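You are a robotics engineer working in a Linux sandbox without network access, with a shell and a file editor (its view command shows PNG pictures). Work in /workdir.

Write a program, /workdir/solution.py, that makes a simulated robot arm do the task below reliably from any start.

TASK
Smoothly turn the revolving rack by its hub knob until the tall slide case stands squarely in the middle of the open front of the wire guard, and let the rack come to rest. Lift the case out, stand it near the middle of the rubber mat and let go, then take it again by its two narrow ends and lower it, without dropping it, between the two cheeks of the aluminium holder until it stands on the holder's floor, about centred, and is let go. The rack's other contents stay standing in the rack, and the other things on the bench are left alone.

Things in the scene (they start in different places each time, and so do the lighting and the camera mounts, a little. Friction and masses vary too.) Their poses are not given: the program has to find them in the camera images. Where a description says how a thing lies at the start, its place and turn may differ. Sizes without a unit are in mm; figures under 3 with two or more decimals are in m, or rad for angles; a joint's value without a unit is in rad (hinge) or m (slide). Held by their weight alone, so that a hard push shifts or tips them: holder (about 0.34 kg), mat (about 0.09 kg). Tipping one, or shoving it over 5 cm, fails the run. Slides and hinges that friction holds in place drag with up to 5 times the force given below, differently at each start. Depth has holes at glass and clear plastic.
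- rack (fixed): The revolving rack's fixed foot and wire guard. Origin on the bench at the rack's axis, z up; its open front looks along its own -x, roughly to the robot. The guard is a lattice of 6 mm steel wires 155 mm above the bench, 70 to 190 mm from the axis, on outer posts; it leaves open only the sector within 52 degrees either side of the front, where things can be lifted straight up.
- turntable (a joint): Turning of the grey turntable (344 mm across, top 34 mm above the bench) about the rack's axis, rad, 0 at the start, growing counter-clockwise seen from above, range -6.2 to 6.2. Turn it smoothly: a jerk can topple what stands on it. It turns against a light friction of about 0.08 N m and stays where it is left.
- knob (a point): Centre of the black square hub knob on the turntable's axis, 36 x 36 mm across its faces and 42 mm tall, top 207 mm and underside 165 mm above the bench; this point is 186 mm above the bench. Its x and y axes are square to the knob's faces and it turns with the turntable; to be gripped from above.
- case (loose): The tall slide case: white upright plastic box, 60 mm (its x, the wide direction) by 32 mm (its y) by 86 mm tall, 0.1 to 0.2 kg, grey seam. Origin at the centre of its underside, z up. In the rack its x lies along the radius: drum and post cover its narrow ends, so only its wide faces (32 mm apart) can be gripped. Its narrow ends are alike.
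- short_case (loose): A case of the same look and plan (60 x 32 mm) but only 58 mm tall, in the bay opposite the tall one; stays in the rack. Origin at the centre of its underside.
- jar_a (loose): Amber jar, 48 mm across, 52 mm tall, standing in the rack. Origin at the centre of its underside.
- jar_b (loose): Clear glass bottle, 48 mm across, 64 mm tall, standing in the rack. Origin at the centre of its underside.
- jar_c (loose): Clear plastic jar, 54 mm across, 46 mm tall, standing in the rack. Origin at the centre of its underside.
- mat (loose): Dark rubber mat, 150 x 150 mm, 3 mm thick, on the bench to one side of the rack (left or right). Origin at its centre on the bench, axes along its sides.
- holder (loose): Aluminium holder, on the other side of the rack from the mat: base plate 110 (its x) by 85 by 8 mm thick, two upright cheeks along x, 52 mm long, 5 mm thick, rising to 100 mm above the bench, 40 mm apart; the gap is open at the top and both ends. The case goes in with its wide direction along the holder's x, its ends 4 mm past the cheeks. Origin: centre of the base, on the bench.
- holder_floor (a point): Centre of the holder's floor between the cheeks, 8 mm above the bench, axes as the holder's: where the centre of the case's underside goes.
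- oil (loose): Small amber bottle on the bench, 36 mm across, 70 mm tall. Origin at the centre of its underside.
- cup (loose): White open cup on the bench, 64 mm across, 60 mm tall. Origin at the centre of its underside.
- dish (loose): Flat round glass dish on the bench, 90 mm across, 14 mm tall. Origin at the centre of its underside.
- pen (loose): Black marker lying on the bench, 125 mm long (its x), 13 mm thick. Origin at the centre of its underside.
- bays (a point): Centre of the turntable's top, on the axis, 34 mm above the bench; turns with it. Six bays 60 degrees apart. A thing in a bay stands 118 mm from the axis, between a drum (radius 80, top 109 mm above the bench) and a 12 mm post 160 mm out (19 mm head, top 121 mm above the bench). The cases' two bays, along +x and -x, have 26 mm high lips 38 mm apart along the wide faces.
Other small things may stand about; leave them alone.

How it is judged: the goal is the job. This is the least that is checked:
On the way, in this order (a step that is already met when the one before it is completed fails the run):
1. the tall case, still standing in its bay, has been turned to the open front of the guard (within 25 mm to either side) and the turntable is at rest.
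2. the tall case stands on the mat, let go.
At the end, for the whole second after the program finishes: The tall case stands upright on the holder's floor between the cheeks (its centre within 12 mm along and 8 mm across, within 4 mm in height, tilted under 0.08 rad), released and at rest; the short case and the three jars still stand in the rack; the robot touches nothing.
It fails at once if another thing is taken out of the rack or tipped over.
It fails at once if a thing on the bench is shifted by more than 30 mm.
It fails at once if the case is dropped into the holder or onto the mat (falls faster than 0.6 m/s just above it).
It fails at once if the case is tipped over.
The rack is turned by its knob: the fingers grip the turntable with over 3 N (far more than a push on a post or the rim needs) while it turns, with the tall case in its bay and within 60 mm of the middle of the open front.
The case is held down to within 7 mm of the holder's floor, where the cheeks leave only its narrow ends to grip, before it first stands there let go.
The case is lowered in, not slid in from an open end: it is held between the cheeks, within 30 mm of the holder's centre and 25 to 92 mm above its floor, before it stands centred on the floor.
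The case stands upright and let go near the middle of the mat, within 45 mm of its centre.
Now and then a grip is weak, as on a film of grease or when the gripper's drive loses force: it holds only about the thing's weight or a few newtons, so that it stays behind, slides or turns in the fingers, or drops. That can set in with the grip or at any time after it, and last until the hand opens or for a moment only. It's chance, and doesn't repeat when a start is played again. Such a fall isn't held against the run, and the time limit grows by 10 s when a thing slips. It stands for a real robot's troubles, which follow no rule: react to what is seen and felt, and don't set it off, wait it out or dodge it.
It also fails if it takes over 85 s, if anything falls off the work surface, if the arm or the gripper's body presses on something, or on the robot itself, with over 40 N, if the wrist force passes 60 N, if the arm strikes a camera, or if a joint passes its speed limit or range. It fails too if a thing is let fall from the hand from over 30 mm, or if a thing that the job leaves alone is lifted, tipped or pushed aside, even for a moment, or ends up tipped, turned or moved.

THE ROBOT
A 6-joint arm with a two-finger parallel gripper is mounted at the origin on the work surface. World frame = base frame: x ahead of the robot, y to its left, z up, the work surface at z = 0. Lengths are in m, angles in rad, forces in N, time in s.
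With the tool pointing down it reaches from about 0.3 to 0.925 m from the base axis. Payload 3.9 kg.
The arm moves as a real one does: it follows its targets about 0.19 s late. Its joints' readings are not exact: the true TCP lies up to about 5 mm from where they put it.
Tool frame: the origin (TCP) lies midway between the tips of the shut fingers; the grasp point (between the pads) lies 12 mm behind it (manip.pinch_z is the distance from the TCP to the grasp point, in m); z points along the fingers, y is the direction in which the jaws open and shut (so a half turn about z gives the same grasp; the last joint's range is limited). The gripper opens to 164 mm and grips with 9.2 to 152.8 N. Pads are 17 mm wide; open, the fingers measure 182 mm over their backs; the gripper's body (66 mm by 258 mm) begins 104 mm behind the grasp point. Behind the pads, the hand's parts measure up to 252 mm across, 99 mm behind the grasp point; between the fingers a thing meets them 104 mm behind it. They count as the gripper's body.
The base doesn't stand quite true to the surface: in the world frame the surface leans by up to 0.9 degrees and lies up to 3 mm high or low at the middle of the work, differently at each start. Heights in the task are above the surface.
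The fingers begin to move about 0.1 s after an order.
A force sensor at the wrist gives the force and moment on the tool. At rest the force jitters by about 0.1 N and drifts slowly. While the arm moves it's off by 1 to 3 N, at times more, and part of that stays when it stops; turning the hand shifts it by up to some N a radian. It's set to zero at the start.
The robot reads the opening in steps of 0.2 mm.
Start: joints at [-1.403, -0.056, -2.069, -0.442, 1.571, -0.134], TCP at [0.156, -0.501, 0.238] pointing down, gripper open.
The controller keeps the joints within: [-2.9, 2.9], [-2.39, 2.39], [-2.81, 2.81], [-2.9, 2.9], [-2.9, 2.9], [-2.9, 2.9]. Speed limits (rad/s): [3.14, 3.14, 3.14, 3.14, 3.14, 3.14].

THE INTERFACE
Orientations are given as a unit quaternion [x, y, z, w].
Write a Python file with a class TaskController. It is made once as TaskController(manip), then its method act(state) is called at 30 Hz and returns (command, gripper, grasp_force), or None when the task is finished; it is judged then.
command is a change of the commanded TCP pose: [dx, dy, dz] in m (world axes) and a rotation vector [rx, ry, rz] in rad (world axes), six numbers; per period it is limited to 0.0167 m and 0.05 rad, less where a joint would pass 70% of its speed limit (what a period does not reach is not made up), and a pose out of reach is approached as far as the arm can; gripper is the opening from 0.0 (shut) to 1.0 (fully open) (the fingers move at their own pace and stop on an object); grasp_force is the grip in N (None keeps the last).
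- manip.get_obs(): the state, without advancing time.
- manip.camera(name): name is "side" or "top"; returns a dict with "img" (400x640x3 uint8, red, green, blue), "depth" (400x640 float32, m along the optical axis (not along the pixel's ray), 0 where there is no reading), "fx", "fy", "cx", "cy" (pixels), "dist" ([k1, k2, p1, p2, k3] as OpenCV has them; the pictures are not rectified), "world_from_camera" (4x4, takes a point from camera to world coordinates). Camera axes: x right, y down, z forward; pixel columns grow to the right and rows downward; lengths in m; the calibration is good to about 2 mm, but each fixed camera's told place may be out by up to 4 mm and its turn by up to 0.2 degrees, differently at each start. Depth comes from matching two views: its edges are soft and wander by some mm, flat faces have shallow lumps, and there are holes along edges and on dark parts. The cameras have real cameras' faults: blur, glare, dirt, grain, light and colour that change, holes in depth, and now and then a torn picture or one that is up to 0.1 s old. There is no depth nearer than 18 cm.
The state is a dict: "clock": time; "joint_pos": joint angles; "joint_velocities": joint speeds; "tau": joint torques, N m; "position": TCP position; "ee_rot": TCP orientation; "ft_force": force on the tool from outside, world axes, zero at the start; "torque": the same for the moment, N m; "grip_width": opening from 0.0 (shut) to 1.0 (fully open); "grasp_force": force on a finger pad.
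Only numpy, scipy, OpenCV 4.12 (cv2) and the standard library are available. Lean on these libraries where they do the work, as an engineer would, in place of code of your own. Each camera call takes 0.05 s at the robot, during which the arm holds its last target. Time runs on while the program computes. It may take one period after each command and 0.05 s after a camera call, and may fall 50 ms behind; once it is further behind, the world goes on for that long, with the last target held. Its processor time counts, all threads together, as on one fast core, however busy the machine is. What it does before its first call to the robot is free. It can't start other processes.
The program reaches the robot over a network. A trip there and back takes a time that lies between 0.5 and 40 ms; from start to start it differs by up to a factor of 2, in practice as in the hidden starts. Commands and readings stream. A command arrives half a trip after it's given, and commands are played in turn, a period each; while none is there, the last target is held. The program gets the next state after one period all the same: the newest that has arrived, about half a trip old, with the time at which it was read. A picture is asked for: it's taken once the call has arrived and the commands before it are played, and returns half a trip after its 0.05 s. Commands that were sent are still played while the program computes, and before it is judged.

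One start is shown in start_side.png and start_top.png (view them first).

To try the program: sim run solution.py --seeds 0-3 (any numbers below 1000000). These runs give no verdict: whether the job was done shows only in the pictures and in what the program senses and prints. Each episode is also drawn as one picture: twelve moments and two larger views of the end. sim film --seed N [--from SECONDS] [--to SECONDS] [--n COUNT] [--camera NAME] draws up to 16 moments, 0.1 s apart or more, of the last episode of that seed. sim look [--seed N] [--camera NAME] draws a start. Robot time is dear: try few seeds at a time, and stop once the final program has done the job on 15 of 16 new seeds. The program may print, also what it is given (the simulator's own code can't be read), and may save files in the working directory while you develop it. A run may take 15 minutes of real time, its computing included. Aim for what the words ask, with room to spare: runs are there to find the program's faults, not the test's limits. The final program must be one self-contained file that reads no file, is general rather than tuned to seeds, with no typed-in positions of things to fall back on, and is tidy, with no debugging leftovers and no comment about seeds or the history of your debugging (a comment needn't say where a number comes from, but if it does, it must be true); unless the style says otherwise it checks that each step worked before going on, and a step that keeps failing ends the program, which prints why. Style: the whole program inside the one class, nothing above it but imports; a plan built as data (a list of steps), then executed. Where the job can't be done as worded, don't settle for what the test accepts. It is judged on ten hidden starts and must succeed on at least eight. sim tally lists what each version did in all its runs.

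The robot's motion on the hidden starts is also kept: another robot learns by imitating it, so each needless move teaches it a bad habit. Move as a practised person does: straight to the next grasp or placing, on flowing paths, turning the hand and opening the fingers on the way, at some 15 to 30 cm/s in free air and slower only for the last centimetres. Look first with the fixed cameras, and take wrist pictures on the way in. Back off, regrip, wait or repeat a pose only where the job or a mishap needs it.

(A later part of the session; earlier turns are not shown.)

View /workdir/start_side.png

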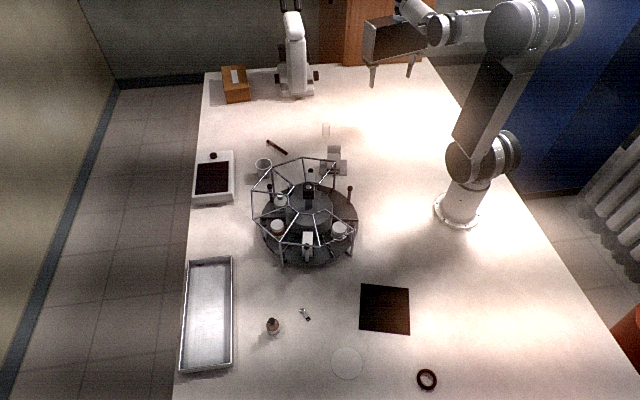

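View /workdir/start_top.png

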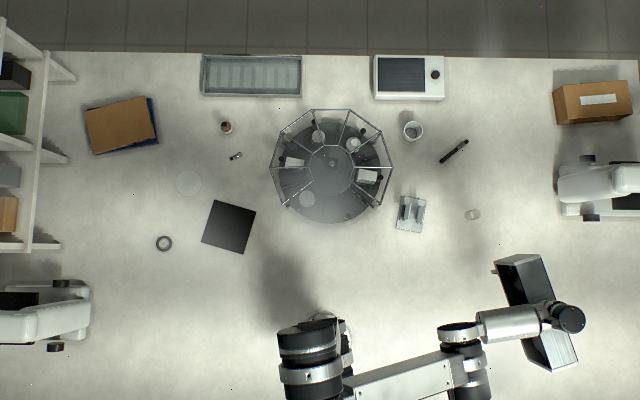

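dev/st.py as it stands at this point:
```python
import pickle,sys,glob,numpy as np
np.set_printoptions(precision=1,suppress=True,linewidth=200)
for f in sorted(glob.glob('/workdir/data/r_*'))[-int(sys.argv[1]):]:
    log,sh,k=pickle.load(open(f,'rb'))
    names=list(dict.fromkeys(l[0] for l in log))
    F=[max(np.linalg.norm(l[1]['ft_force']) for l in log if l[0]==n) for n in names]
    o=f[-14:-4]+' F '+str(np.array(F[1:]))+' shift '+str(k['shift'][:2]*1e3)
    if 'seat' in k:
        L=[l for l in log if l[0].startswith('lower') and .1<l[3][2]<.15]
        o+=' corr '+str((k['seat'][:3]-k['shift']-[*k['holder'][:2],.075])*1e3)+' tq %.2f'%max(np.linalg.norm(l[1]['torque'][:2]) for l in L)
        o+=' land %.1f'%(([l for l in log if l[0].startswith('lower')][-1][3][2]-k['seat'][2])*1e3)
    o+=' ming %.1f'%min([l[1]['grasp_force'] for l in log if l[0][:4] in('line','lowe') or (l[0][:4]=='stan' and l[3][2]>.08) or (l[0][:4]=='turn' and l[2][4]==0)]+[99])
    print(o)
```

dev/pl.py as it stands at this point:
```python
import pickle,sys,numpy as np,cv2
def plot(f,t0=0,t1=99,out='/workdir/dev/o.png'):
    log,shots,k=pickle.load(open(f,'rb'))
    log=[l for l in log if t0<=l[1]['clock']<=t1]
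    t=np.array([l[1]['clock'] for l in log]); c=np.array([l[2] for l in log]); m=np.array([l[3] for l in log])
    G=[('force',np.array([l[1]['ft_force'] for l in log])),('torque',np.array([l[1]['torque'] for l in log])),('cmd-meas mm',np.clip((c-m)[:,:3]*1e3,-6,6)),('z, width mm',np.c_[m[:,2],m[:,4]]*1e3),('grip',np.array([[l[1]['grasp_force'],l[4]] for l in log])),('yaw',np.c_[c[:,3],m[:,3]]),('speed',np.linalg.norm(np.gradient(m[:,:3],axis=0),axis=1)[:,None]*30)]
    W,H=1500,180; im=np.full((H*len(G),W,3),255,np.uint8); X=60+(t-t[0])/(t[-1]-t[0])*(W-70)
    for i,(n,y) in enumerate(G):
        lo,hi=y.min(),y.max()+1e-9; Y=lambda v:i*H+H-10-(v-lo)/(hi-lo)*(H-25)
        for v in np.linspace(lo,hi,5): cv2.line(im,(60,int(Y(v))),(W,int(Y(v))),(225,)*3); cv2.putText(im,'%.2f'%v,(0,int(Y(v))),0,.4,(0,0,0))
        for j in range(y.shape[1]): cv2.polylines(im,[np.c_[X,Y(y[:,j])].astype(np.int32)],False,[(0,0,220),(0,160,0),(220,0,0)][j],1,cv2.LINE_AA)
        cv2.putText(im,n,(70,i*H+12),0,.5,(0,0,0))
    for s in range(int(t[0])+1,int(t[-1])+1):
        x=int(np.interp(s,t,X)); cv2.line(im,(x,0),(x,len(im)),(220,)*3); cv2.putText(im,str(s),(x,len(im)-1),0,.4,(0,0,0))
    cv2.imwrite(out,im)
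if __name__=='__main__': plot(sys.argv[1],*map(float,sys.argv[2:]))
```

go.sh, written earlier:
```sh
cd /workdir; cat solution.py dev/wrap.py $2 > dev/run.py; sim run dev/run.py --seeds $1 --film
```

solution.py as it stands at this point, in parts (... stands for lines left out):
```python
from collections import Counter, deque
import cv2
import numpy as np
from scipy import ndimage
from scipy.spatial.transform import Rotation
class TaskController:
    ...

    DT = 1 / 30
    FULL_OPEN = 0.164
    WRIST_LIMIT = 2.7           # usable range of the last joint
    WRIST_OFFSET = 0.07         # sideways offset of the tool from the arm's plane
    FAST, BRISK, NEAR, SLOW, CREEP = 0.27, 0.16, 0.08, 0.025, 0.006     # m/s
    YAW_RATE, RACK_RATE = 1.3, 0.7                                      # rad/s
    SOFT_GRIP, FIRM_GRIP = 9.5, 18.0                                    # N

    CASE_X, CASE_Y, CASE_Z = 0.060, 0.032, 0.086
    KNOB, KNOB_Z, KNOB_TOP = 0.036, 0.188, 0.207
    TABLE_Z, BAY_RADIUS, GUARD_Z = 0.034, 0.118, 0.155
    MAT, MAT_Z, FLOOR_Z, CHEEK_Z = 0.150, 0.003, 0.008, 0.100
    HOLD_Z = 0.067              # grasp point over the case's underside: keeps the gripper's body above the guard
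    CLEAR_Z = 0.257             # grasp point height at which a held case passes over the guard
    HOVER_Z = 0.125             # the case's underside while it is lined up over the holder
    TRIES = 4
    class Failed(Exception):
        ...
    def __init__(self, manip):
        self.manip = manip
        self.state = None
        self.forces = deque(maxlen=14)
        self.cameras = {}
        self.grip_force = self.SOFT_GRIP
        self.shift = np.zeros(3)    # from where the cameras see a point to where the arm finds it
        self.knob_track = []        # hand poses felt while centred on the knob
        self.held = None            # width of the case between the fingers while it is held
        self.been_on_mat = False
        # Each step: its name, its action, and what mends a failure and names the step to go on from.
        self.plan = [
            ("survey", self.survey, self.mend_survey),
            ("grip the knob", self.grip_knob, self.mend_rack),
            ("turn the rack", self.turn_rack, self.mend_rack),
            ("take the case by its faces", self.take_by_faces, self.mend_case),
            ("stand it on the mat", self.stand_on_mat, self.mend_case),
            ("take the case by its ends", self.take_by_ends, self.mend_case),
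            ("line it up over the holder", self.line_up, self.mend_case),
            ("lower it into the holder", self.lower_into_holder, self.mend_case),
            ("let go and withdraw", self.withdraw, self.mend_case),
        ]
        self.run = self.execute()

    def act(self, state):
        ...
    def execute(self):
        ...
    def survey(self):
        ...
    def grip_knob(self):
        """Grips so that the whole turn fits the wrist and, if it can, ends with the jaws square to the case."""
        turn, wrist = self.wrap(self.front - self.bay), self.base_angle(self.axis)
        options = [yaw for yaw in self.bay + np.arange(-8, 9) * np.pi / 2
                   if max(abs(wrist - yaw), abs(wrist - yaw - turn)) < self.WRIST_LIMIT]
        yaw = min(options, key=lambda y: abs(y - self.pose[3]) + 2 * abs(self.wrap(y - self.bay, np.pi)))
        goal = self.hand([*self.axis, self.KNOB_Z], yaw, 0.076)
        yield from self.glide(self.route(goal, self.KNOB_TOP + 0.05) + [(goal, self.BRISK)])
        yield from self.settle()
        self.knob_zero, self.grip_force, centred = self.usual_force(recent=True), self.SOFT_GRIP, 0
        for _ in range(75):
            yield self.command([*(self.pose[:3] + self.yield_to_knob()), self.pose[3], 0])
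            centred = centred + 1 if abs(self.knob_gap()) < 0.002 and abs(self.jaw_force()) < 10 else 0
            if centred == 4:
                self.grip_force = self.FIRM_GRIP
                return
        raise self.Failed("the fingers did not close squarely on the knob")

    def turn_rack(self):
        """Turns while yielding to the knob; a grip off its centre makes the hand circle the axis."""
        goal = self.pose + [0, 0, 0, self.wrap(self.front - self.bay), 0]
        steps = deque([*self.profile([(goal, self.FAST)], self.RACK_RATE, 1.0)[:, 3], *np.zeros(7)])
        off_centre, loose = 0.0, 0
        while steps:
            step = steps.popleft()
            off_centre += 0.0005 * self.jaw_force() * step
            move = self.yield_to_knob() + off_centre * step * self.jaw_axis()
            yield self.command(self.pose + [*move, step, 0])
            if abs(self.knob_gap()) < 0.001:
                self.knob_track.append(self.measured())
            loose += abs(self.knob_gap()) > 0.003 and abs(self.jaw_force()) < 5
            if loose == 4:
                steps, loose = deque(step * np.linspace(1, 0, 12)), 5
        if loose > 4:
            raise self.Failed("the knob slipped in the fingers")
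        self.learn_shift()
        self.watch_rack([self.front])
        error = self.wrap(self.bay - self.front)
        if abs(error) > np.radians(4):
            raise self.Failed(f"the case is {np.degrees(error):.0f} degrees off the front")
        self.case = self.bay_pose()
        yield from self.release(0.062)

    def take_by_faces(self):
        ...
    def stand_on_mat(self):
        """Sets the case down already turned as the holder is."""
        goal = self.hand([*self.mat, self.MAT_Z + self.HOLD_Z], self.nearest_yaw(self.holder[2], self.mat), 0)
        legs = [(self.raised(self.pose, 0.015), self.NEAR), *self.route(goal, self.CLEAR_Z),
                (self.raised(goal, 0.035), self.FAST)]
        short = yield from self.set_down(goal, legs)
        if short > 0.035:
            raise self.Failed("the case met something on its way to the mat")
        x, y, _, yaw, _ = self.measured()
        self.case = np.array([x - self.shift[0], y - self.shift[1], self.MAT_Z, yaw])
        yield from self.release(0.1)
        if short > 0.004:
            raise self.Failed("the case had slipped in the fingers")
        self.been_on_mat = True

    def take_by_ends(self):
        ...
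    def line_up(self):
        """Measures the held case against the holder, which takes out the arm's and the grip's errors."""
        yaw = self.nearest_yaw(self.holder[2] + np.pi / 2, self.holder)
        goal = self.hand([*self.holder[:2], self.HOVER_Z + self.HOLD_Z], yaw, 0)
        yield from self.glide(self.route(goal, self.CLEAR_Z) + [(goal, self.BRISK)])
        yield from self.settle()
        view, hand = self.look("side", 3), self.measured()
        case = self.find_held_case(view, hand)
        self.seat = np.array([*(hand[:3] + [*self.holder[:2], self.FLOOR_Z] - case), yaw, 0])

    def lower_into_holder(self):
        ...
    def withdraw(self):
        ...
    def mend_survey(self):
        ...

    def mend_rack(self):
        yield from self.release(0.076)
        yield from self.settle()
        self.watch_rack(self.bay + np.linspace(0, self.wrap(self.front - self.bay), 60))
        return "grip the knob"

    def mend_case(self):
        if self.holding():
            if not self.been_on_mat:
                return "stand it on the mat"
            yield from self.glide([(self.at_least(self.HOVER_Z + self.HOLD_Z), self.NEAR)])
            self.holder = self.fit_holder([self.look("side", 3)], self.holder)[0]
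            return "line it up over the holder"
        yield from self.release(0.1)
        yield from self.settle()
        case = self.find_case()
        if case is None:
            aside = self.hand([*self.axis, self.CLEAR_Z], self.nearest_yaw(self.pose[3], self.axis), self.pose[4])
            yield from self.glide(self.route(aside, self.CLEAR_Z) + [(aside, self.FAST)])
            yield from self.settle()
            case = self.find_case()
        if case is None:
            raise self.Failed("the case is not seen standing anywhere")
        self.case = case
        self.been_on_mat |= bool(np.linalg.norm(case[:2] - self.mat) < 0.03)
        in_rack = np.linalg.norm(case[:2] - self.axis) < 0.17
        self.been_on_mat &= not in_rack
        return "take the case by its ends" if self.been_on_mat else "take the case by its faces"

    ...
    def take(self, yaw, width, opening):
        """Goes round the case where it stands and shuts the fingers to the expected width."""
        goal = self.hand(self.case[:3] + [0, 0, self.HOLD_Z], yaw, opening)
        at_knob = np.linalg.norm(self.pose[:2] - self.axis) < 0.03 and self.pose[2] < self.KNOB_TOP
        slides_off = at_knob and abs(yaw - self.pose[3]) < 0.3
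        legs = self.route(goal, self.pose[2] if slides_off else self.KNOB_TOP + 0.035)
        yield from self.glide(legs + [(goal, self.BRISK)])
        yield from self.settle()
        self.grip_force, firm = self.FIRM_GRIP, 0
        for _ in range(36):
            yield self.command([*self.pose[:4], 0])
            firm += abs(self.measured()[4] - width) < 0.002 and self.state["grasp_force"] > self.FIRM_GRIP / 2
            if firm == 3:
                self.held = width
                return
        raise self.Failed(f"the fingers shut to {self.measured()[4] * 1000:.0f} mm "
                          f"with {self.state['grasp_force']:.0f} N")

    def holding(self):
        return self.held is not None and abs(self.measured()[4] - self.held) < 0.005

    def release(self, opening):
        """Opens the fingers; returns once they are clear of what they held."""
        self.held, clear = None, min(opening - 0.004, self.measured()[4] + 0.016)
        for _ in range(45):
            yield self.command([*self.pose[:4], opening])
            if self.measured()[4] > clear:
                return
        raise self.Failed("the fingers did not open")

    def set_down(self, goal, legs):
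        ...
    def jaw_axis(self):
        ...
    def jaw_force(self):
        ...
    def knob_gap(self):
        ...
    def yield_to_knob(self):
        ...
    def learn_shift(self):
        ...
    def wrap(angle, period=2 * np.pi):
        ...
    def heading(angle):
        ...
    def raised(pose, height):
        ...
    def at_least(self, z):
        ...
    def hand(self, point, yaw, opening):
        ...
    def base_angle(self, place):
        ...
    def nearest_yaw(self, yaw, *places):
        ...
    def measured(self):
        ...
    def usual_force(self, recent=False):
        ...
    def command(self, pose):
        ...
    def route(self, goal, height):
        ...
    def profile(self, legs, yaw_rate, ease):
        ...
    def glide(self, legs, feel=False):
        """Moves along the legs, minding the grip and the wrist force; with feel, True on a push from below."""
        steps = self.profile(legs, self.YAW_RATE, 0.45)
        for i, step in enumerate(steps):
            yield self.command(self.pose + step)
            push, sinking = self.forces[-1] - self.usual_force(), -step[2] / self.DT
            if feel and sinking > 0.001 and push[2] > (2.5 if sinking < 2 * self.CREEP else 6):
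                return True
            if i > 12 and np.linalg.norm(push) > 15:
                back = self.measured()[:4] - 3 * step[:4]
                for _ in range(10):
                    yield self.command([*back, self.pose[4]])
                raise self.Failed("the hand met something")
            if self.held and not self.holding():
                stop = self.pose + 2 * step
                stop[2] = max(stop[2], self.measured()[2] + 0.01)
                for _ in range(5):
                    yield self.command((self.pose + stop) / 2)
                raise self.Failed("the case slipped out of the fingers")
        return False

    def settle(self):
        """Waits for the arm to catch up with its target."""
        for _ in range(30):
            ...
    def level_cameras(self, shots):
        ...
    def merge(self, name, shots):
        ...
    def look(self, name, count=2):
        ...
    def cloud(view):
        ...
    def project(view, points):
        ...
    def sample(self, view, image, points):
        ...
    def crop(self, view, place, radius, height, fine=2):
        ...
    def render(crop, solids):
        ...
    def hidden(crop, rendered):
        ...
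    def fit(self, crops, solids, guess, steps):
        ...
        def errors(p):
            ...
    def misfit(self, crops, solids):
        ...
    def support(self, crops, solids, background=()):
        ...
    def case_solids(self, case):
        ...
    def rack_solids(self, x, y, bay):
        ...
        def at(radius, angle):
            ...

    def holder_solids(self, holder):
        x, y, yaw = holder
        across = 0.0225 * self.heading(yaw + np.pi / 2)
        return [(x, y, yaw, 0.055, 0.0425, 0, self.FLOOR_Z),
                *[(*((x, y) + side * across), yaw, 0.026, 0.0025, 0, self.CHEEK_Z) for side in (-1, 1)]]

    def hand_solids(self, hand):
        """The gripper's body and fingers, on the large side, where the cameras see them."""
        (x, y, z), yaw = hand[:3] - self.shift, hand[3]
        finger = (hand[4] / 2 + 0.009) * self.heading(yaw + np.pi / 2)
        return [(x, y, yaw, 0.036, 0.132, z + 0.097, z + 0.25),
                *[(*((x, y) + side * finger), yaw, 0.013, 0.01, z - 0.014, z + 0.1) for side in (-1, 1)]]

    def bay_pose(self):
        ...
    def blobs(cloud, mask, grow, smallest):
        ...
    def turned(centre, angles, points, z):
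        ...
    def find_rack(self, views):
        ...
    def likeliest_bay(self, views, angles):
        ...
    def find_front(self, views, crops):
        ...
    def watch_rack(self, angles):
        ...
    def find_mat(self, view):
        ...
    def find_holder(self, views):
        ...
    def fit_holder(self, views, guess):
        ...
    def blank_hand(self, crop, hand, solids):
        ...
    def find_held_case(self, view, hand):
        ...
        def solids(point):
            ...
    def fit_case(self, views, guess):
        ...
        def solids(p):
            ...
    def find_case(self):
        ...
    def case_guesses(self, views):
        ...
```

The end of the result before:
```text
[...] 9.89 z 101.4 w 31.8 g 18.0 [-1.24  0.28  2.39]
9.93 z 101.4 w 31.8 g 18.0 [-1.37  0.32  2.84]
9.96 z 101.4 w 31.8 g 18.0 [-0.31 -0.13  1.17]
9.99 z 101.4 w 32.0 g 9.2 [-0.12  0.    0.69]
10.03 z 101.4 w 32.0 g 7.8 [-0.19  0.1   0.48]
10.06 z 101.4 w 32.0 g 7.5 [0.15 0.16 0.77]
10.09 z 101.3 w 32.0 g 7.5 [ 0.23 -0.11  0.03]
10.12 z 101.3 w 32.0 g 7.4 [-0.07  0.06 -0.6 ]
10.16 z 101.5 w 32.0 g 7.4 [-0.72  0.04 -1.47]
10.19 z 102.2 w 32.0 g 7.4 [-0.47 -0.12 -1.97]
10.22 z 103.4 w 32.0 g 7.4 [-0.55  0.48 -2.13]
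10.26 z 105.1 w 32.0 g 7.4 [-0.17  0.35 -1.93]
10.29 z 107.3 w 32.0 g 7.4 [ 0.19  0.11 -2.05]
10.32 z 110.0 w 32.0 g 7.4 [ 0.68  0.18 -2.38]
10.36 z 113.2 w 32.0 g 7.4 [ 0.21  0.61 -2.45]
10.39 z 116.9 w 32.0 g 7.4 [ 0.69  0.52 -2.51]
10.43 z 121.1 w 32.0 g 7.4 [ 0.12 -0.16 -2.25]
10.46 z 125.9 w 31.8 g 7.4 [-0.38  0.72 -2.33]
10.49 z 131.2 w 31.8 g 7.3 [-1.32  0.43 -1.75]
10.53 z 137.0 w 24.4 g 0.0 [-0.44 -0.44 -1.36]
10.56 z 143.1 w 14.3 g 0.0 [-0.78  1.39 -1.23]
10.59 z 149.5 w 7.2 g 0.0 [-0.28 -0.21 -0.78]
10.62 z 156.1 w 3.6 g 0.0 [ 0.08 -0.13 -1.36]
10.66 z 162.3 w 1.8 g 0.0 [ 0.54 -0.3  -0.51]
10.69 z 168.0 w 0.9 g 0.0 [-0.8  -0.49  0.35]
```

```bash
cd /workdir; python3 - <<'E'
s=open('solution.py').read()
def R(a,b):
    global s
    assert s.count(a)==1,a
    s=s.replace(a,b)
R('''            if centred == 4:
                self.grip_force = self.FIRM_GRIP
                return
        raise self.Failed("the fingers did not close squarely on the knob")''','''            if centred == 3:
                self.grip_force = self.FIRM_GRIP
            if centred > 3 and not self.weak():
                return
        raise self.Failed("the fingers did not close firmly on the knob")''')
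R('''            loose += abs(self.knob_gap()) > 0.003 and abs(self.jaw_force()) < 5
''','''            loose += self.weak() or (abs(self.knob_gap()) > 0.003 and abs(self.jaw_force()) < 5)
''')
R('''        if loose > 4:
            raise self.Failed("the knob slipped in the fingers")
        self.learn_shift()
''','''        self.learn_shift()
        if loose > 4:
            raise self.Failed("the grip on the knob gave way")
''')
R('''        """Sets the case down already turned as the holder is."""
        goal = self.hand([*self.mat, self.MAT_Z + self.HOLD_Z], self.nearest_yaw(self.holder[2], self.mat), 0)''','''        """Sets the case down already turned for its way to the holder."""
        goal = self.hand([*self.mat, self.MAT_Z + self.HOLD_Z], self.nearest_yaw(self.viewing_yaw(), self.mat), 0)''')
R('''        goal = self.hand([*self.holder[:2], self.HOVER_Z + self.HOLD_Z], yaw, 0)
''','''        askew = self.viewing_yaw() - self.holder[2]
        goal = self.hand([*self.holder[:2], self.HOVER_Z + self.HOLD_Z], yaw + askew, 0)
''')
R('''    def hand_solids(self''','''    def viewing_yaw(self):
        """The case's yaw nearest the holder's at which the side camera sees its face past the gripper's body."""
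        sight = self.cameras["side"]["eye"] - [*self.holder[:2], self.HOVER_Z]
        allowed = np.arccos(min(0.35 * sight[2] / np.hypot(*sight[:2]), 0.8))
        off = self.wrap(self.holder[2] + np.pi / 2 - np.arctan2(sight[1], sight[0]), np.pi)
        return self.holder[2] + np.clip(off, -allowed, allowed) - off

    def hand_solids(self''')
R('''    def mend_case(self):
        if self.holding():
            if not self.been_on_mat:''','''    def mend_case(self):
        in_place = yield from self.put_back()
        if self.holding() and not in_place:
            if not self.been_on_mat:''')
R('''        yield from self.release(0.1)
        yield from self.settle()
        case = self.find_case()
        if case is None:
            aside''','''        yield from self.release(max(self.pose[4], 0.085 if self.been_on_mat else 0.062))
        if not in_place:
            yield from self.search_for_case()
        return "take the case by its ends" if self.been_on_mat else "take the case by its faces"

    def put_back(self):
        """Returns a held case to where it was just taken, if it is still over that place; True if it got there."""
        if not (self.holding() and self.over_pick_up()):
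            return False
        self.pose[2] = self.measured()[2]
        legs = [(self.raised(self.pick_up, min(0.03, self.pose[2] - self.pick_up[2])), self.BRISK), (self.pick_up, 0.04)]
        for step in [*self.profile(legs, self.YAW_RATE, 0.2), *np.zeros((7, 5))]:
            yield self.command(self.pose + step)
            if not self.holding() or (self.forces[-1] - self.usual_force())[2] > 6:
                yield self.command([*self.pose[:2], self.measured()[2], *self.pose[3:]])
                break
        return self.holding() and self.measured()[2] < self.pick_up[2] + 0.03

    def search_for_case(self):
        yield from self.settle()
        case = self.find_case()
        if case is None:
            aside''')
R('''        self.been_on_mat |= bool(np.linalg.norm(case[:2] - self.mat) < 0.03)
        in_rack = np.linalg.norm(case[:2] - self.axis) < 0.17
        self.been_on_mat &= not in_rack
        return "take the case by its ends" if self.been_on_mat else "take the case by its faces"
''','''        self.been_on_mat |= bool(np.linalg.norm(case[:2] - self.mat) < 0.03)
''')
R('''        at_knob = np''','''        self.pose[4] = max(self.pose[4], opening)
        at_knob = np''')
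R('''< 0.002 and self.state["grasp_force"] > self.FIRM_GRIP / 2
            if firm == 3:
                self.held = width
''','''< 0.002 and not self.weak()
            if firm == 3:
                self.held, self.pick_up = width, self.pose.copy()
''')
R('''    def release(self''','''    def weak(self):
        return self.state["grasp_force"] < 0.6 * self.FIRM_GRIP

    def over_pick_up(self):
        return np.linalg.norm(self.measured()[:2] - self.pick_up[:2]) < 0.005 and self.pose[2] > self.pick_up[2]

    def release(self''')
R('''                raise self.Failed("the case slipped out of the fingers")
''','''                raise self.Failed("the case slipped out of the fingers")
            if self.held:
                if self.weak() and step[2] > 0 and self.over_pick_up():
                    raise self.Failed("the grip weakened on lifting")
                self.grip_force = self.HARD_GRIP if self.weak() else self.FIRM_GRIP
''')
R("SOFT_GRIP, FIRM_GRIP = 9.5, 18.0                                    # N","SOFT_GRIP, FIRM_GRIP, HARD_GRIP = 9.5, 18.0, 60.0                   # N; hard only while the grip fails")
R('''        self.held = None            # width''','''        self.pick_up = None         # hand pose at which the case was last gripped
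        self.held = None            # width''')
open('solution.py','w').write(s)
E
bash dev/go.sh 9,13-23 | grep -v drawn; python3 dev/st.py 12
```

```text
seed 9: stopped at 47.74 s: the program stopped with an error, or used up its computing time (47.74 s, 0.33 s of it while the program computed)
  peaks (forces smoothed over 0.04 s; joint_speed as a share of its limit): {'wrist_N': 24.92, 'joint_speed': 0.4}
  printed:
    Traceback (most recent call last):
      File "/workdir/dev/run.py", line 789, in act
        pickle.dump((s.log,s.shots,keep),open(f,'wb'))
        ~~~~~~~~~~~^^^^^^^^^^^^^^^^^^^^^^^^^^^^^^^^^^^
    OSError: [Errno 27] File too large
    'let go and withdraw' failed at 25.5 s: the case is not seen centred in the holder
    'lower it into the holder' failed at 30.6 s: the case caught on a cheek
    'lower it into the holder' failed at 35.9 s: the case caught on a cheek
    'lower it into the holder' failed at 41.9 s: the case caught on a cheek
    'lower it into the holder' failed at 47.7 s: the case caught on a cheek
    Giving up: 'lower it into the holder' keeps failing
    /workdir/data/r_8700317481.pkl survey@0.0 grip the @0.7 turn the @5.0 take the @7.9 stand it @9.9 take the @14.4 line it u@16.7 lower it @21.0 let go an@24.3 take the @25.7 line it u@27.5 lower it @29.1 line it u@31.6 lower it @32.7 line it u@37.2 lower it @38.9 line it u@43.0 lower it @44.8
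seed 13: ran (26.82 s, 0.41 s of it while the program computed)
  peaks (forces smoothed over 0.04 s; joint_speed as a share of its limit): {'wrist_N': 11.94, 'joint_speed': 0.41}
  printed:
    Done: the case stands in the holder.
    /workdir/data/r_8680660155.pkl survey@0.0 grip the @0.7 turn the @4.8 take the @7.5 stand it @9.6 take the @14.3 line it u@16.6 lower it @20.8 let go an@24.2
seed 14: ran (31.39 s, 0.44 s of it while the program computed)
  peaks (forces smoothed over 0.04 s; joint_speed as a share of its limit): {'wrist_N': 21.87, 'joint_speed': 0.4}
  printed:
    'stand it on the mat' failed at 12.2 s: the grip weakened on lifting
    Done: the case stands in the holder.
    /workdir/data/r_8697020311.pkl survey@0.0 grip the @0.7 turn the @5.0 take the @9.3 stand it @11.3 take the @12.6 stand it @14.3 take the @18.9 line it u@21.2 lower it @25.5 let go an@28.8
seed 15: ran (29.76 s, 0.38 s of it while the program computed)
  peaks (forces smoothed over 0.04 s; joint_speed as a share of its limit): {'wrist_N': 21.43, 'joint_speed': 0.4}
  printed:
    'stand it on the mat' failed at 10.9 s: the grip weakened on lifting
    Done: the case stands in the holder.
    /workdir/data/r_8682923345.pkl survey@0.0 grip the @0.7 turn the @4.9 take the @8.4 stand it @10.5 take the @11.5 stand it @12.4 take the @17.2 line it u@19.5 lower it @23.8 let go an@27.1
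seed 16: ran (28.52 s, 0.31 s of it while the program computed)
  peaks (forces smoothed over 0.04 s; joint_speed as a share of its limit): {'wrist_N': 23.64, 'joint_speed': 0.41}
  printed:
    Done: the case stands in the holder.
    /workdir/data/r_8702242849.pkl survey@0.0 grip the @0.7 turn the @5.2 take the @9.8 stand it @11.9 take the @16.5 line it u@18.8 lower it @23.0 let go an@25.9
seed 17: ran (27.53 s, 0.32 s of it while the program computed)
  peaks (forces smoothed over 0.04 s; joint_speed as a share of its limit): {'wrist_N': 23.03, 'joint_speed': 0.4}
  printed:
    Done: the case stands in the holder.
    /workdir/data/r_8703768616.pkl survey@0.0 grip the @0.7 turn the @4.7 take the @8.3 stand it @10.4 take the @14.8 line it u@17.2 lower it @21.5 let go an@24.9
seed 18: ran (27.81 s, 0.28 s of it while the program computed)
  peaks (forces smoothed over 0.04 s; joint_speed as a share of its limit): {'wrist_N': 21.24, 'joint_speed': 0.4}
  printed:
    Done: the case stands in the holder.
    /workdir/data/r_8719198484.pkl survey@0.0 grip the @0.6 turn the @5.0 take the @8.6 stand it @10.7 take the @15.3 line it u@17.6 lower it @21.9 let go an@25.2
seed 19: ran (28.17 s, 0.29 s of it while the program computed)
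  peaks (forces smoothed over 0.04 s; joint_speed as a share of its limit): {'wrist_N': 32.67, 'joint_speed': 0.4}
  printed:
    Done: the case stands in the holder.
    /workdir/data/r_8721276533.pkl survey@0.0 grip the @0.6 turn the @5.4 take the @9.3 stand it @11.4 take the @15.7 line it u@18.0 lower it @22.1 let go an@25.5
seed 20: ran (31.18 s, 0.37 s of it while the program computed)
  peaks (forces smoothed over 0.04 s; joint_speed as a share of its limit): {'wrist_N': 22.93, 'joint_speed': 0.4}
  printed:
    'stand it on the mat' failed at 12.6 s: the grip weakened on lifting
    Done: the case stands in the holder.
    /workdir/data/r_8727092048.pkl survey@0.0 grip the @0.7 turn the @5.5 take the @10.4 stand it @12.4 take the @13.3 stand it @14.2 take the @18.9 line it u@21.2 lower it @25.4 let go an@28.6
seed 21: ran (26.9 s, 0.39 s of it while the program computed)
  peaks (forces smoothed over 0.04 s; joint_speed as a share of its limit): {'wrist_N': 22.44, 'joint_speed': 0.41}
  printed:
    Done: the case stands in the holder.
    /workdir/data/r_8726111062.pkl survey@0.0 grip the @0.7 turn the @4.9 take the @7.9 stand it @9.9 take the @14.4 line it u@16.7 lower it @20.9 let go an@24.3
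seed 22: ran (33.43 s, 0.32 s of it while the program computed)
  peaks (forces smoothed over 0.04 s; joint_speed as a share of its limit): {'wrist_N': 23.87, 'joint_speed': 0.4}
  printed:
    Done: the case stands in the holder.
    /workdir/data/r_8741127662.pkl survey@0.0 grip the @0.7 turn the @4.8 take the @7.9 stand it @9.9 take the @21.1 line it u@23.4 lower it @27.6 let go an@30.8
seed 23: ran (29.07 s, 0.33 s of it while the program computed)
  peaks (forces smoothed over 0.04 s; joint_speed as a share of its limit): {'wrist_N': 13.77, 'joint_speed': 0.41}
  printed:
    'line it up over the holder' failed at 17.0 s: the grip weakened on lifting
    Done: the case stands in the holder.
    /workdir/data/r_8741843433.pkl survey@0.0 grip the @0.7 turn the @4.7 take the @7.9 stand it @10.0 take the @14.5 line it u@16.9 take the @17.7 line it u@18.7 lower it @23.0 let go an@26.5
12 run
8680660155 F [ 9.8  7.   3.  13.   1.7  4.2  4.2  2.2] shift [-0.1 -1.3] corr [ 0.2 -0.3  0.6] tq 0.05 land -0.4 ming 18.0
8682923345 F [24.5 19.4  2.7 17.   2.2  4.   7.   4.3] shift [ 5.3 -3.1] corr [-1.9 -0.1  0. ] tq 0.02 land -0.1 ming 0.0
8697020311 F [26.2 22.1  3.5  9.4  2.   4.9  3.4  4.8] shift [ 2.6 -2.6] corr [1.  2.9 1.8] tq 0.06 land -0.6 ming 0.0
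Traceback (most recent call last):
  File "/workdir/dev/st.py", line 4, in <module>
    log,sh,k=pickle.load(open(f,'rb'))
             ~~~~~~~~~~~^^^^^^^^^^^^^^
_pickle.UnpicklingError: pickle data was truncated
```

```bash
cd /workdir; rm data/r_8700317481.pkl; sed -i "s/pickle.dump((s.log,s.shots,keep)/pickle.dump((s.log,s.shots[:26],keep)/" dev/wrap.py; python3 dev/st.py 11; cd dev; python3 -c "
from pl import *
plot('../data/r_8741127662.pkl',9,22,out='o.png');plot('../data/r_8697020311.pkl',10.5,16,out='o2.png')"; sim film --seed 9 --from 24 --to 40 --n 12
```

View /workdir/dev/o.png

View /workdir/dev/o2.png

```text
8680660155 F [ 9.8  7.   3.  13.   1.7  4.2  4.2  2.2] shift [-0.1 -1.3] corr [ 0.2 -0.3  0.6] tq 0.05 land -0.4 ming 18.0
8682923345 F [24.5 19.4  2.7 17.   2.2  4.   7.   4.3] shift [ 5.3 -3.1] corr [-1.9 -0.1  0. ] tq 0.02 land -0.1 ming 0.0
8697020311 F [26.2 22.1  3.5  9.4  2.   4.9  3.4  4.8] shift [ 2.6 -2.6] corr [1.  2.9 1.8] tq 0.06 land -0.6 ming 0.0
8702242849 F [28.  25.4  2.9 17.1  1.8  4.1  5.7  3.4] shift [3.7 3.1] corr [-1.2  0.1 -1. ] tq 0.06 land 2.5 ming 18.0
8703768616 F [27.5 25.4  2.7 11.9  1.7  3.9  5.8  3.1] shift [ 4.6 -3.8] corr [-0.2  0.5  1.7] tq 0.02 land -1.2 ming 18.0
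8719198484 F [25.4 17.7  2.7 20.2  2.1  4.3  4.6  3.1] shift [ 1.9 -3.4] corr [-1.2  0.8 -0.2] tq 0.03 land -0.4 ming 18.0
8721276533 F [25.5 35.3  4.1 10.8  1.8  4.1  4.   2.5] shift [-1.6 -3.4] corr [-1.5 -4.1  1.6] tq 0.04 land -0.9 ming 17.9
8726111062 F [23.7 15.   3.5 20.7  2.7  3.6  4.1  4.9] shift [ 2.2 -2.4] corr [-0.4 -3.6  2.7] tq 0.05 land -1.2 ming 18.0
8727092048 F [26.9 21.9  3.3 17.5  1.9  4.   3.9  2.9] shift [1.8 4. ] corr [-0.2  0.8  2.1] tq 0.08 land 0.4 ming 0.0
8741127662 F [26.9 22.9  3.4 14.5  5.2  5.1  5.3  5.5] shift [3.6 0.2] corr [ 0.1  0.8 -0.4] tq 0.04 land -0.2 ming 18.0
8741843433 F [10.6 15.3  3.  14.3  2.6  4.5  5.5  3.6] shift [1.5 2.2] corr [ 0.1 -0.1  2.1] tq 0.04 land -1.4 ming 0.0
picture: /workdir/dev/pics/part_0_9.png
```

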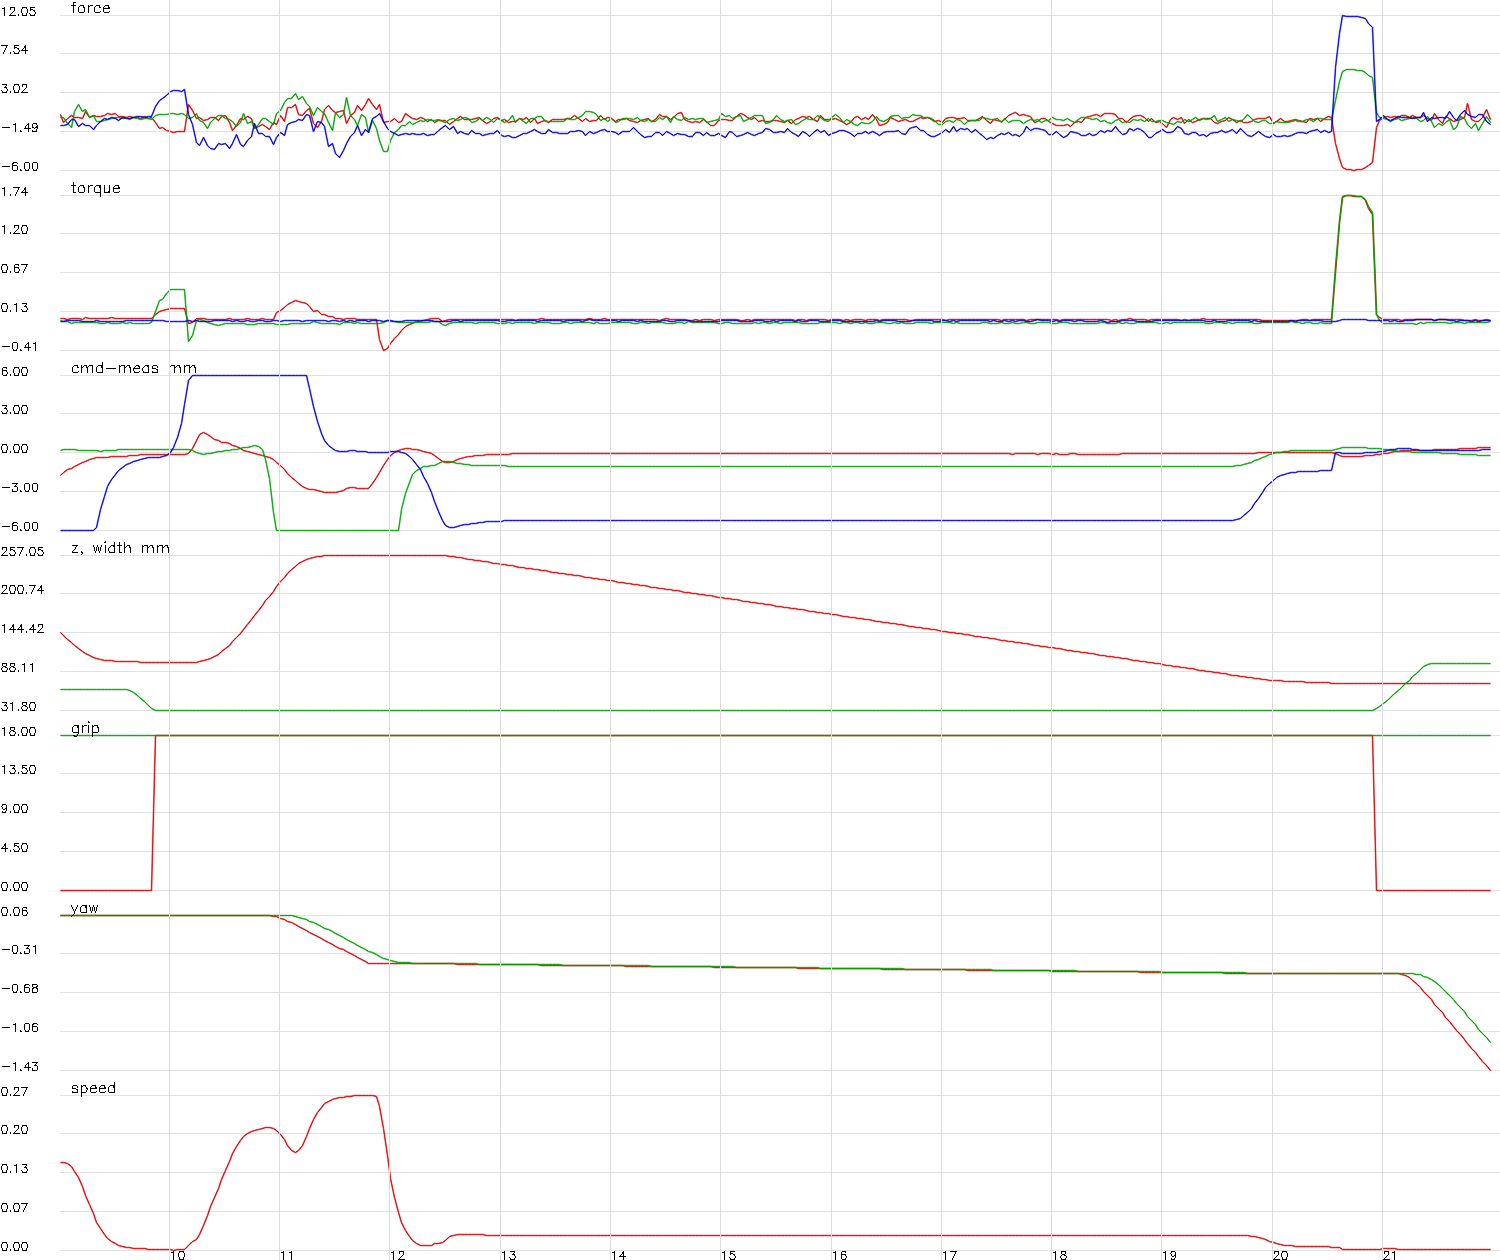

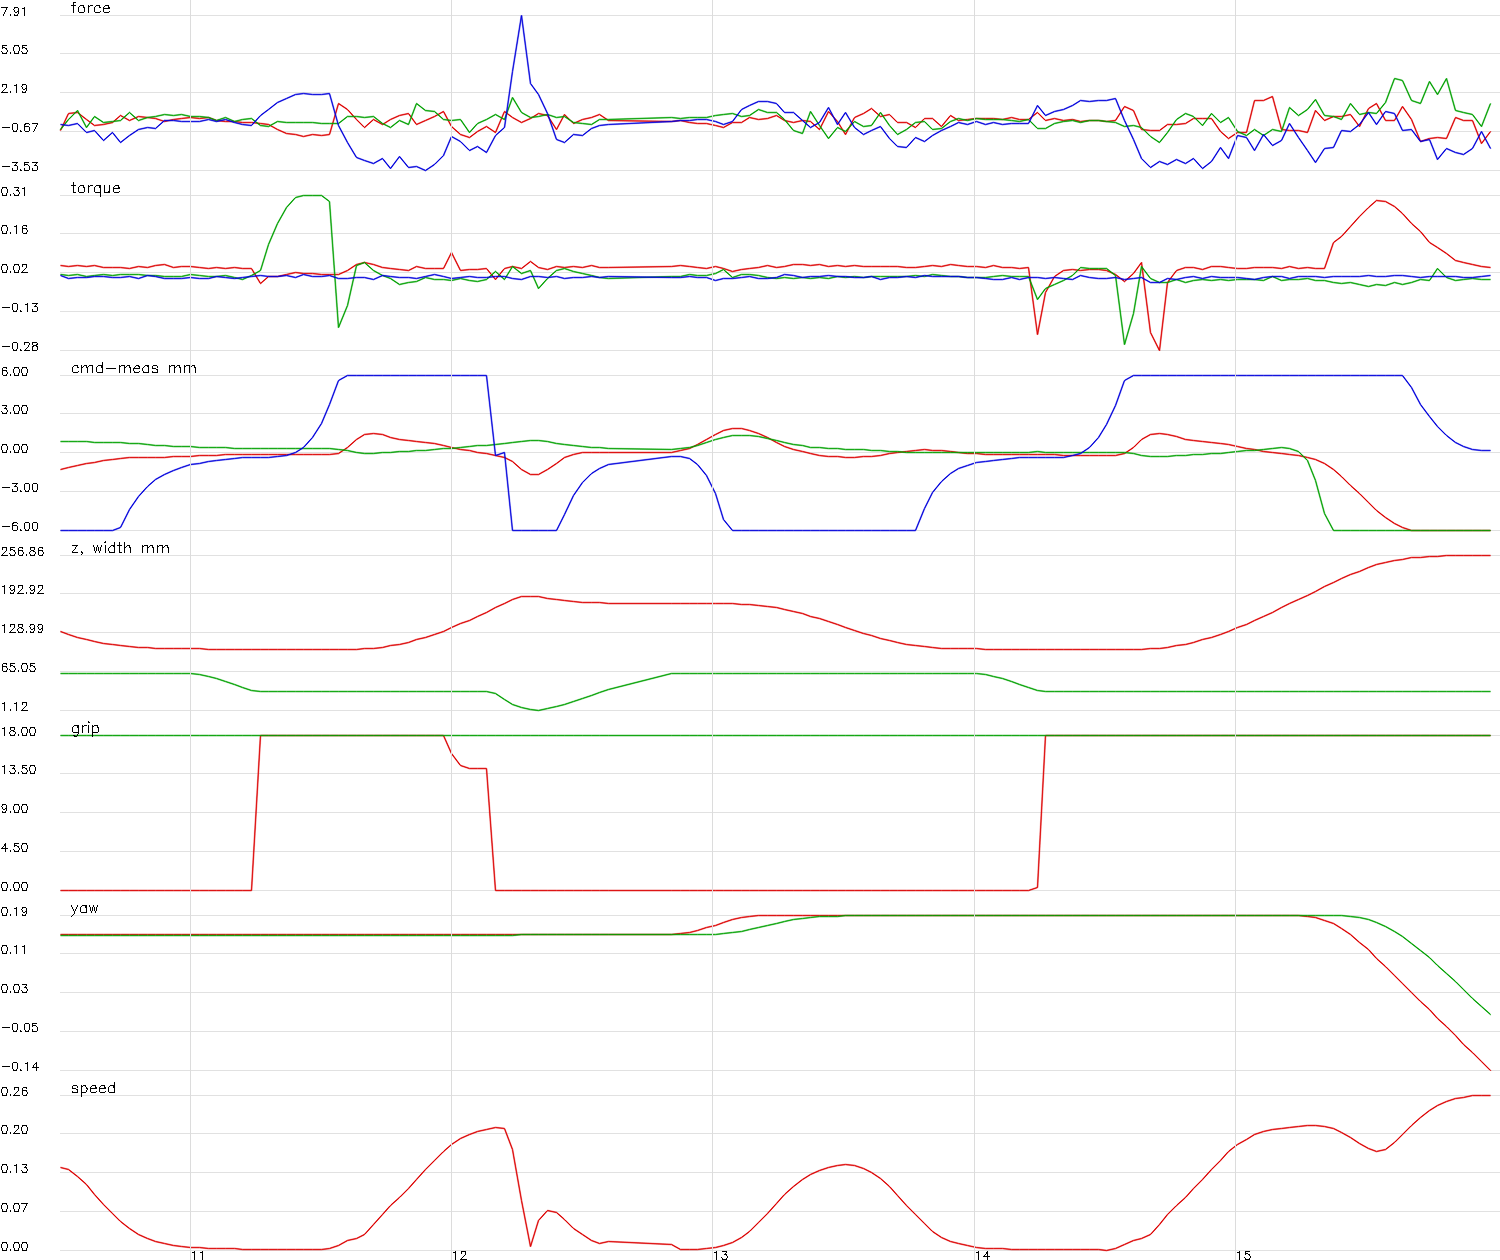

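```bash
cd /workdir; sim film --seed 9 --from 24 --to 36 --n 12 --camera top
```

View /workdir/dev/pics/part_0_9.png

```text
picture: /workdir/pics/part_0_9.png
```

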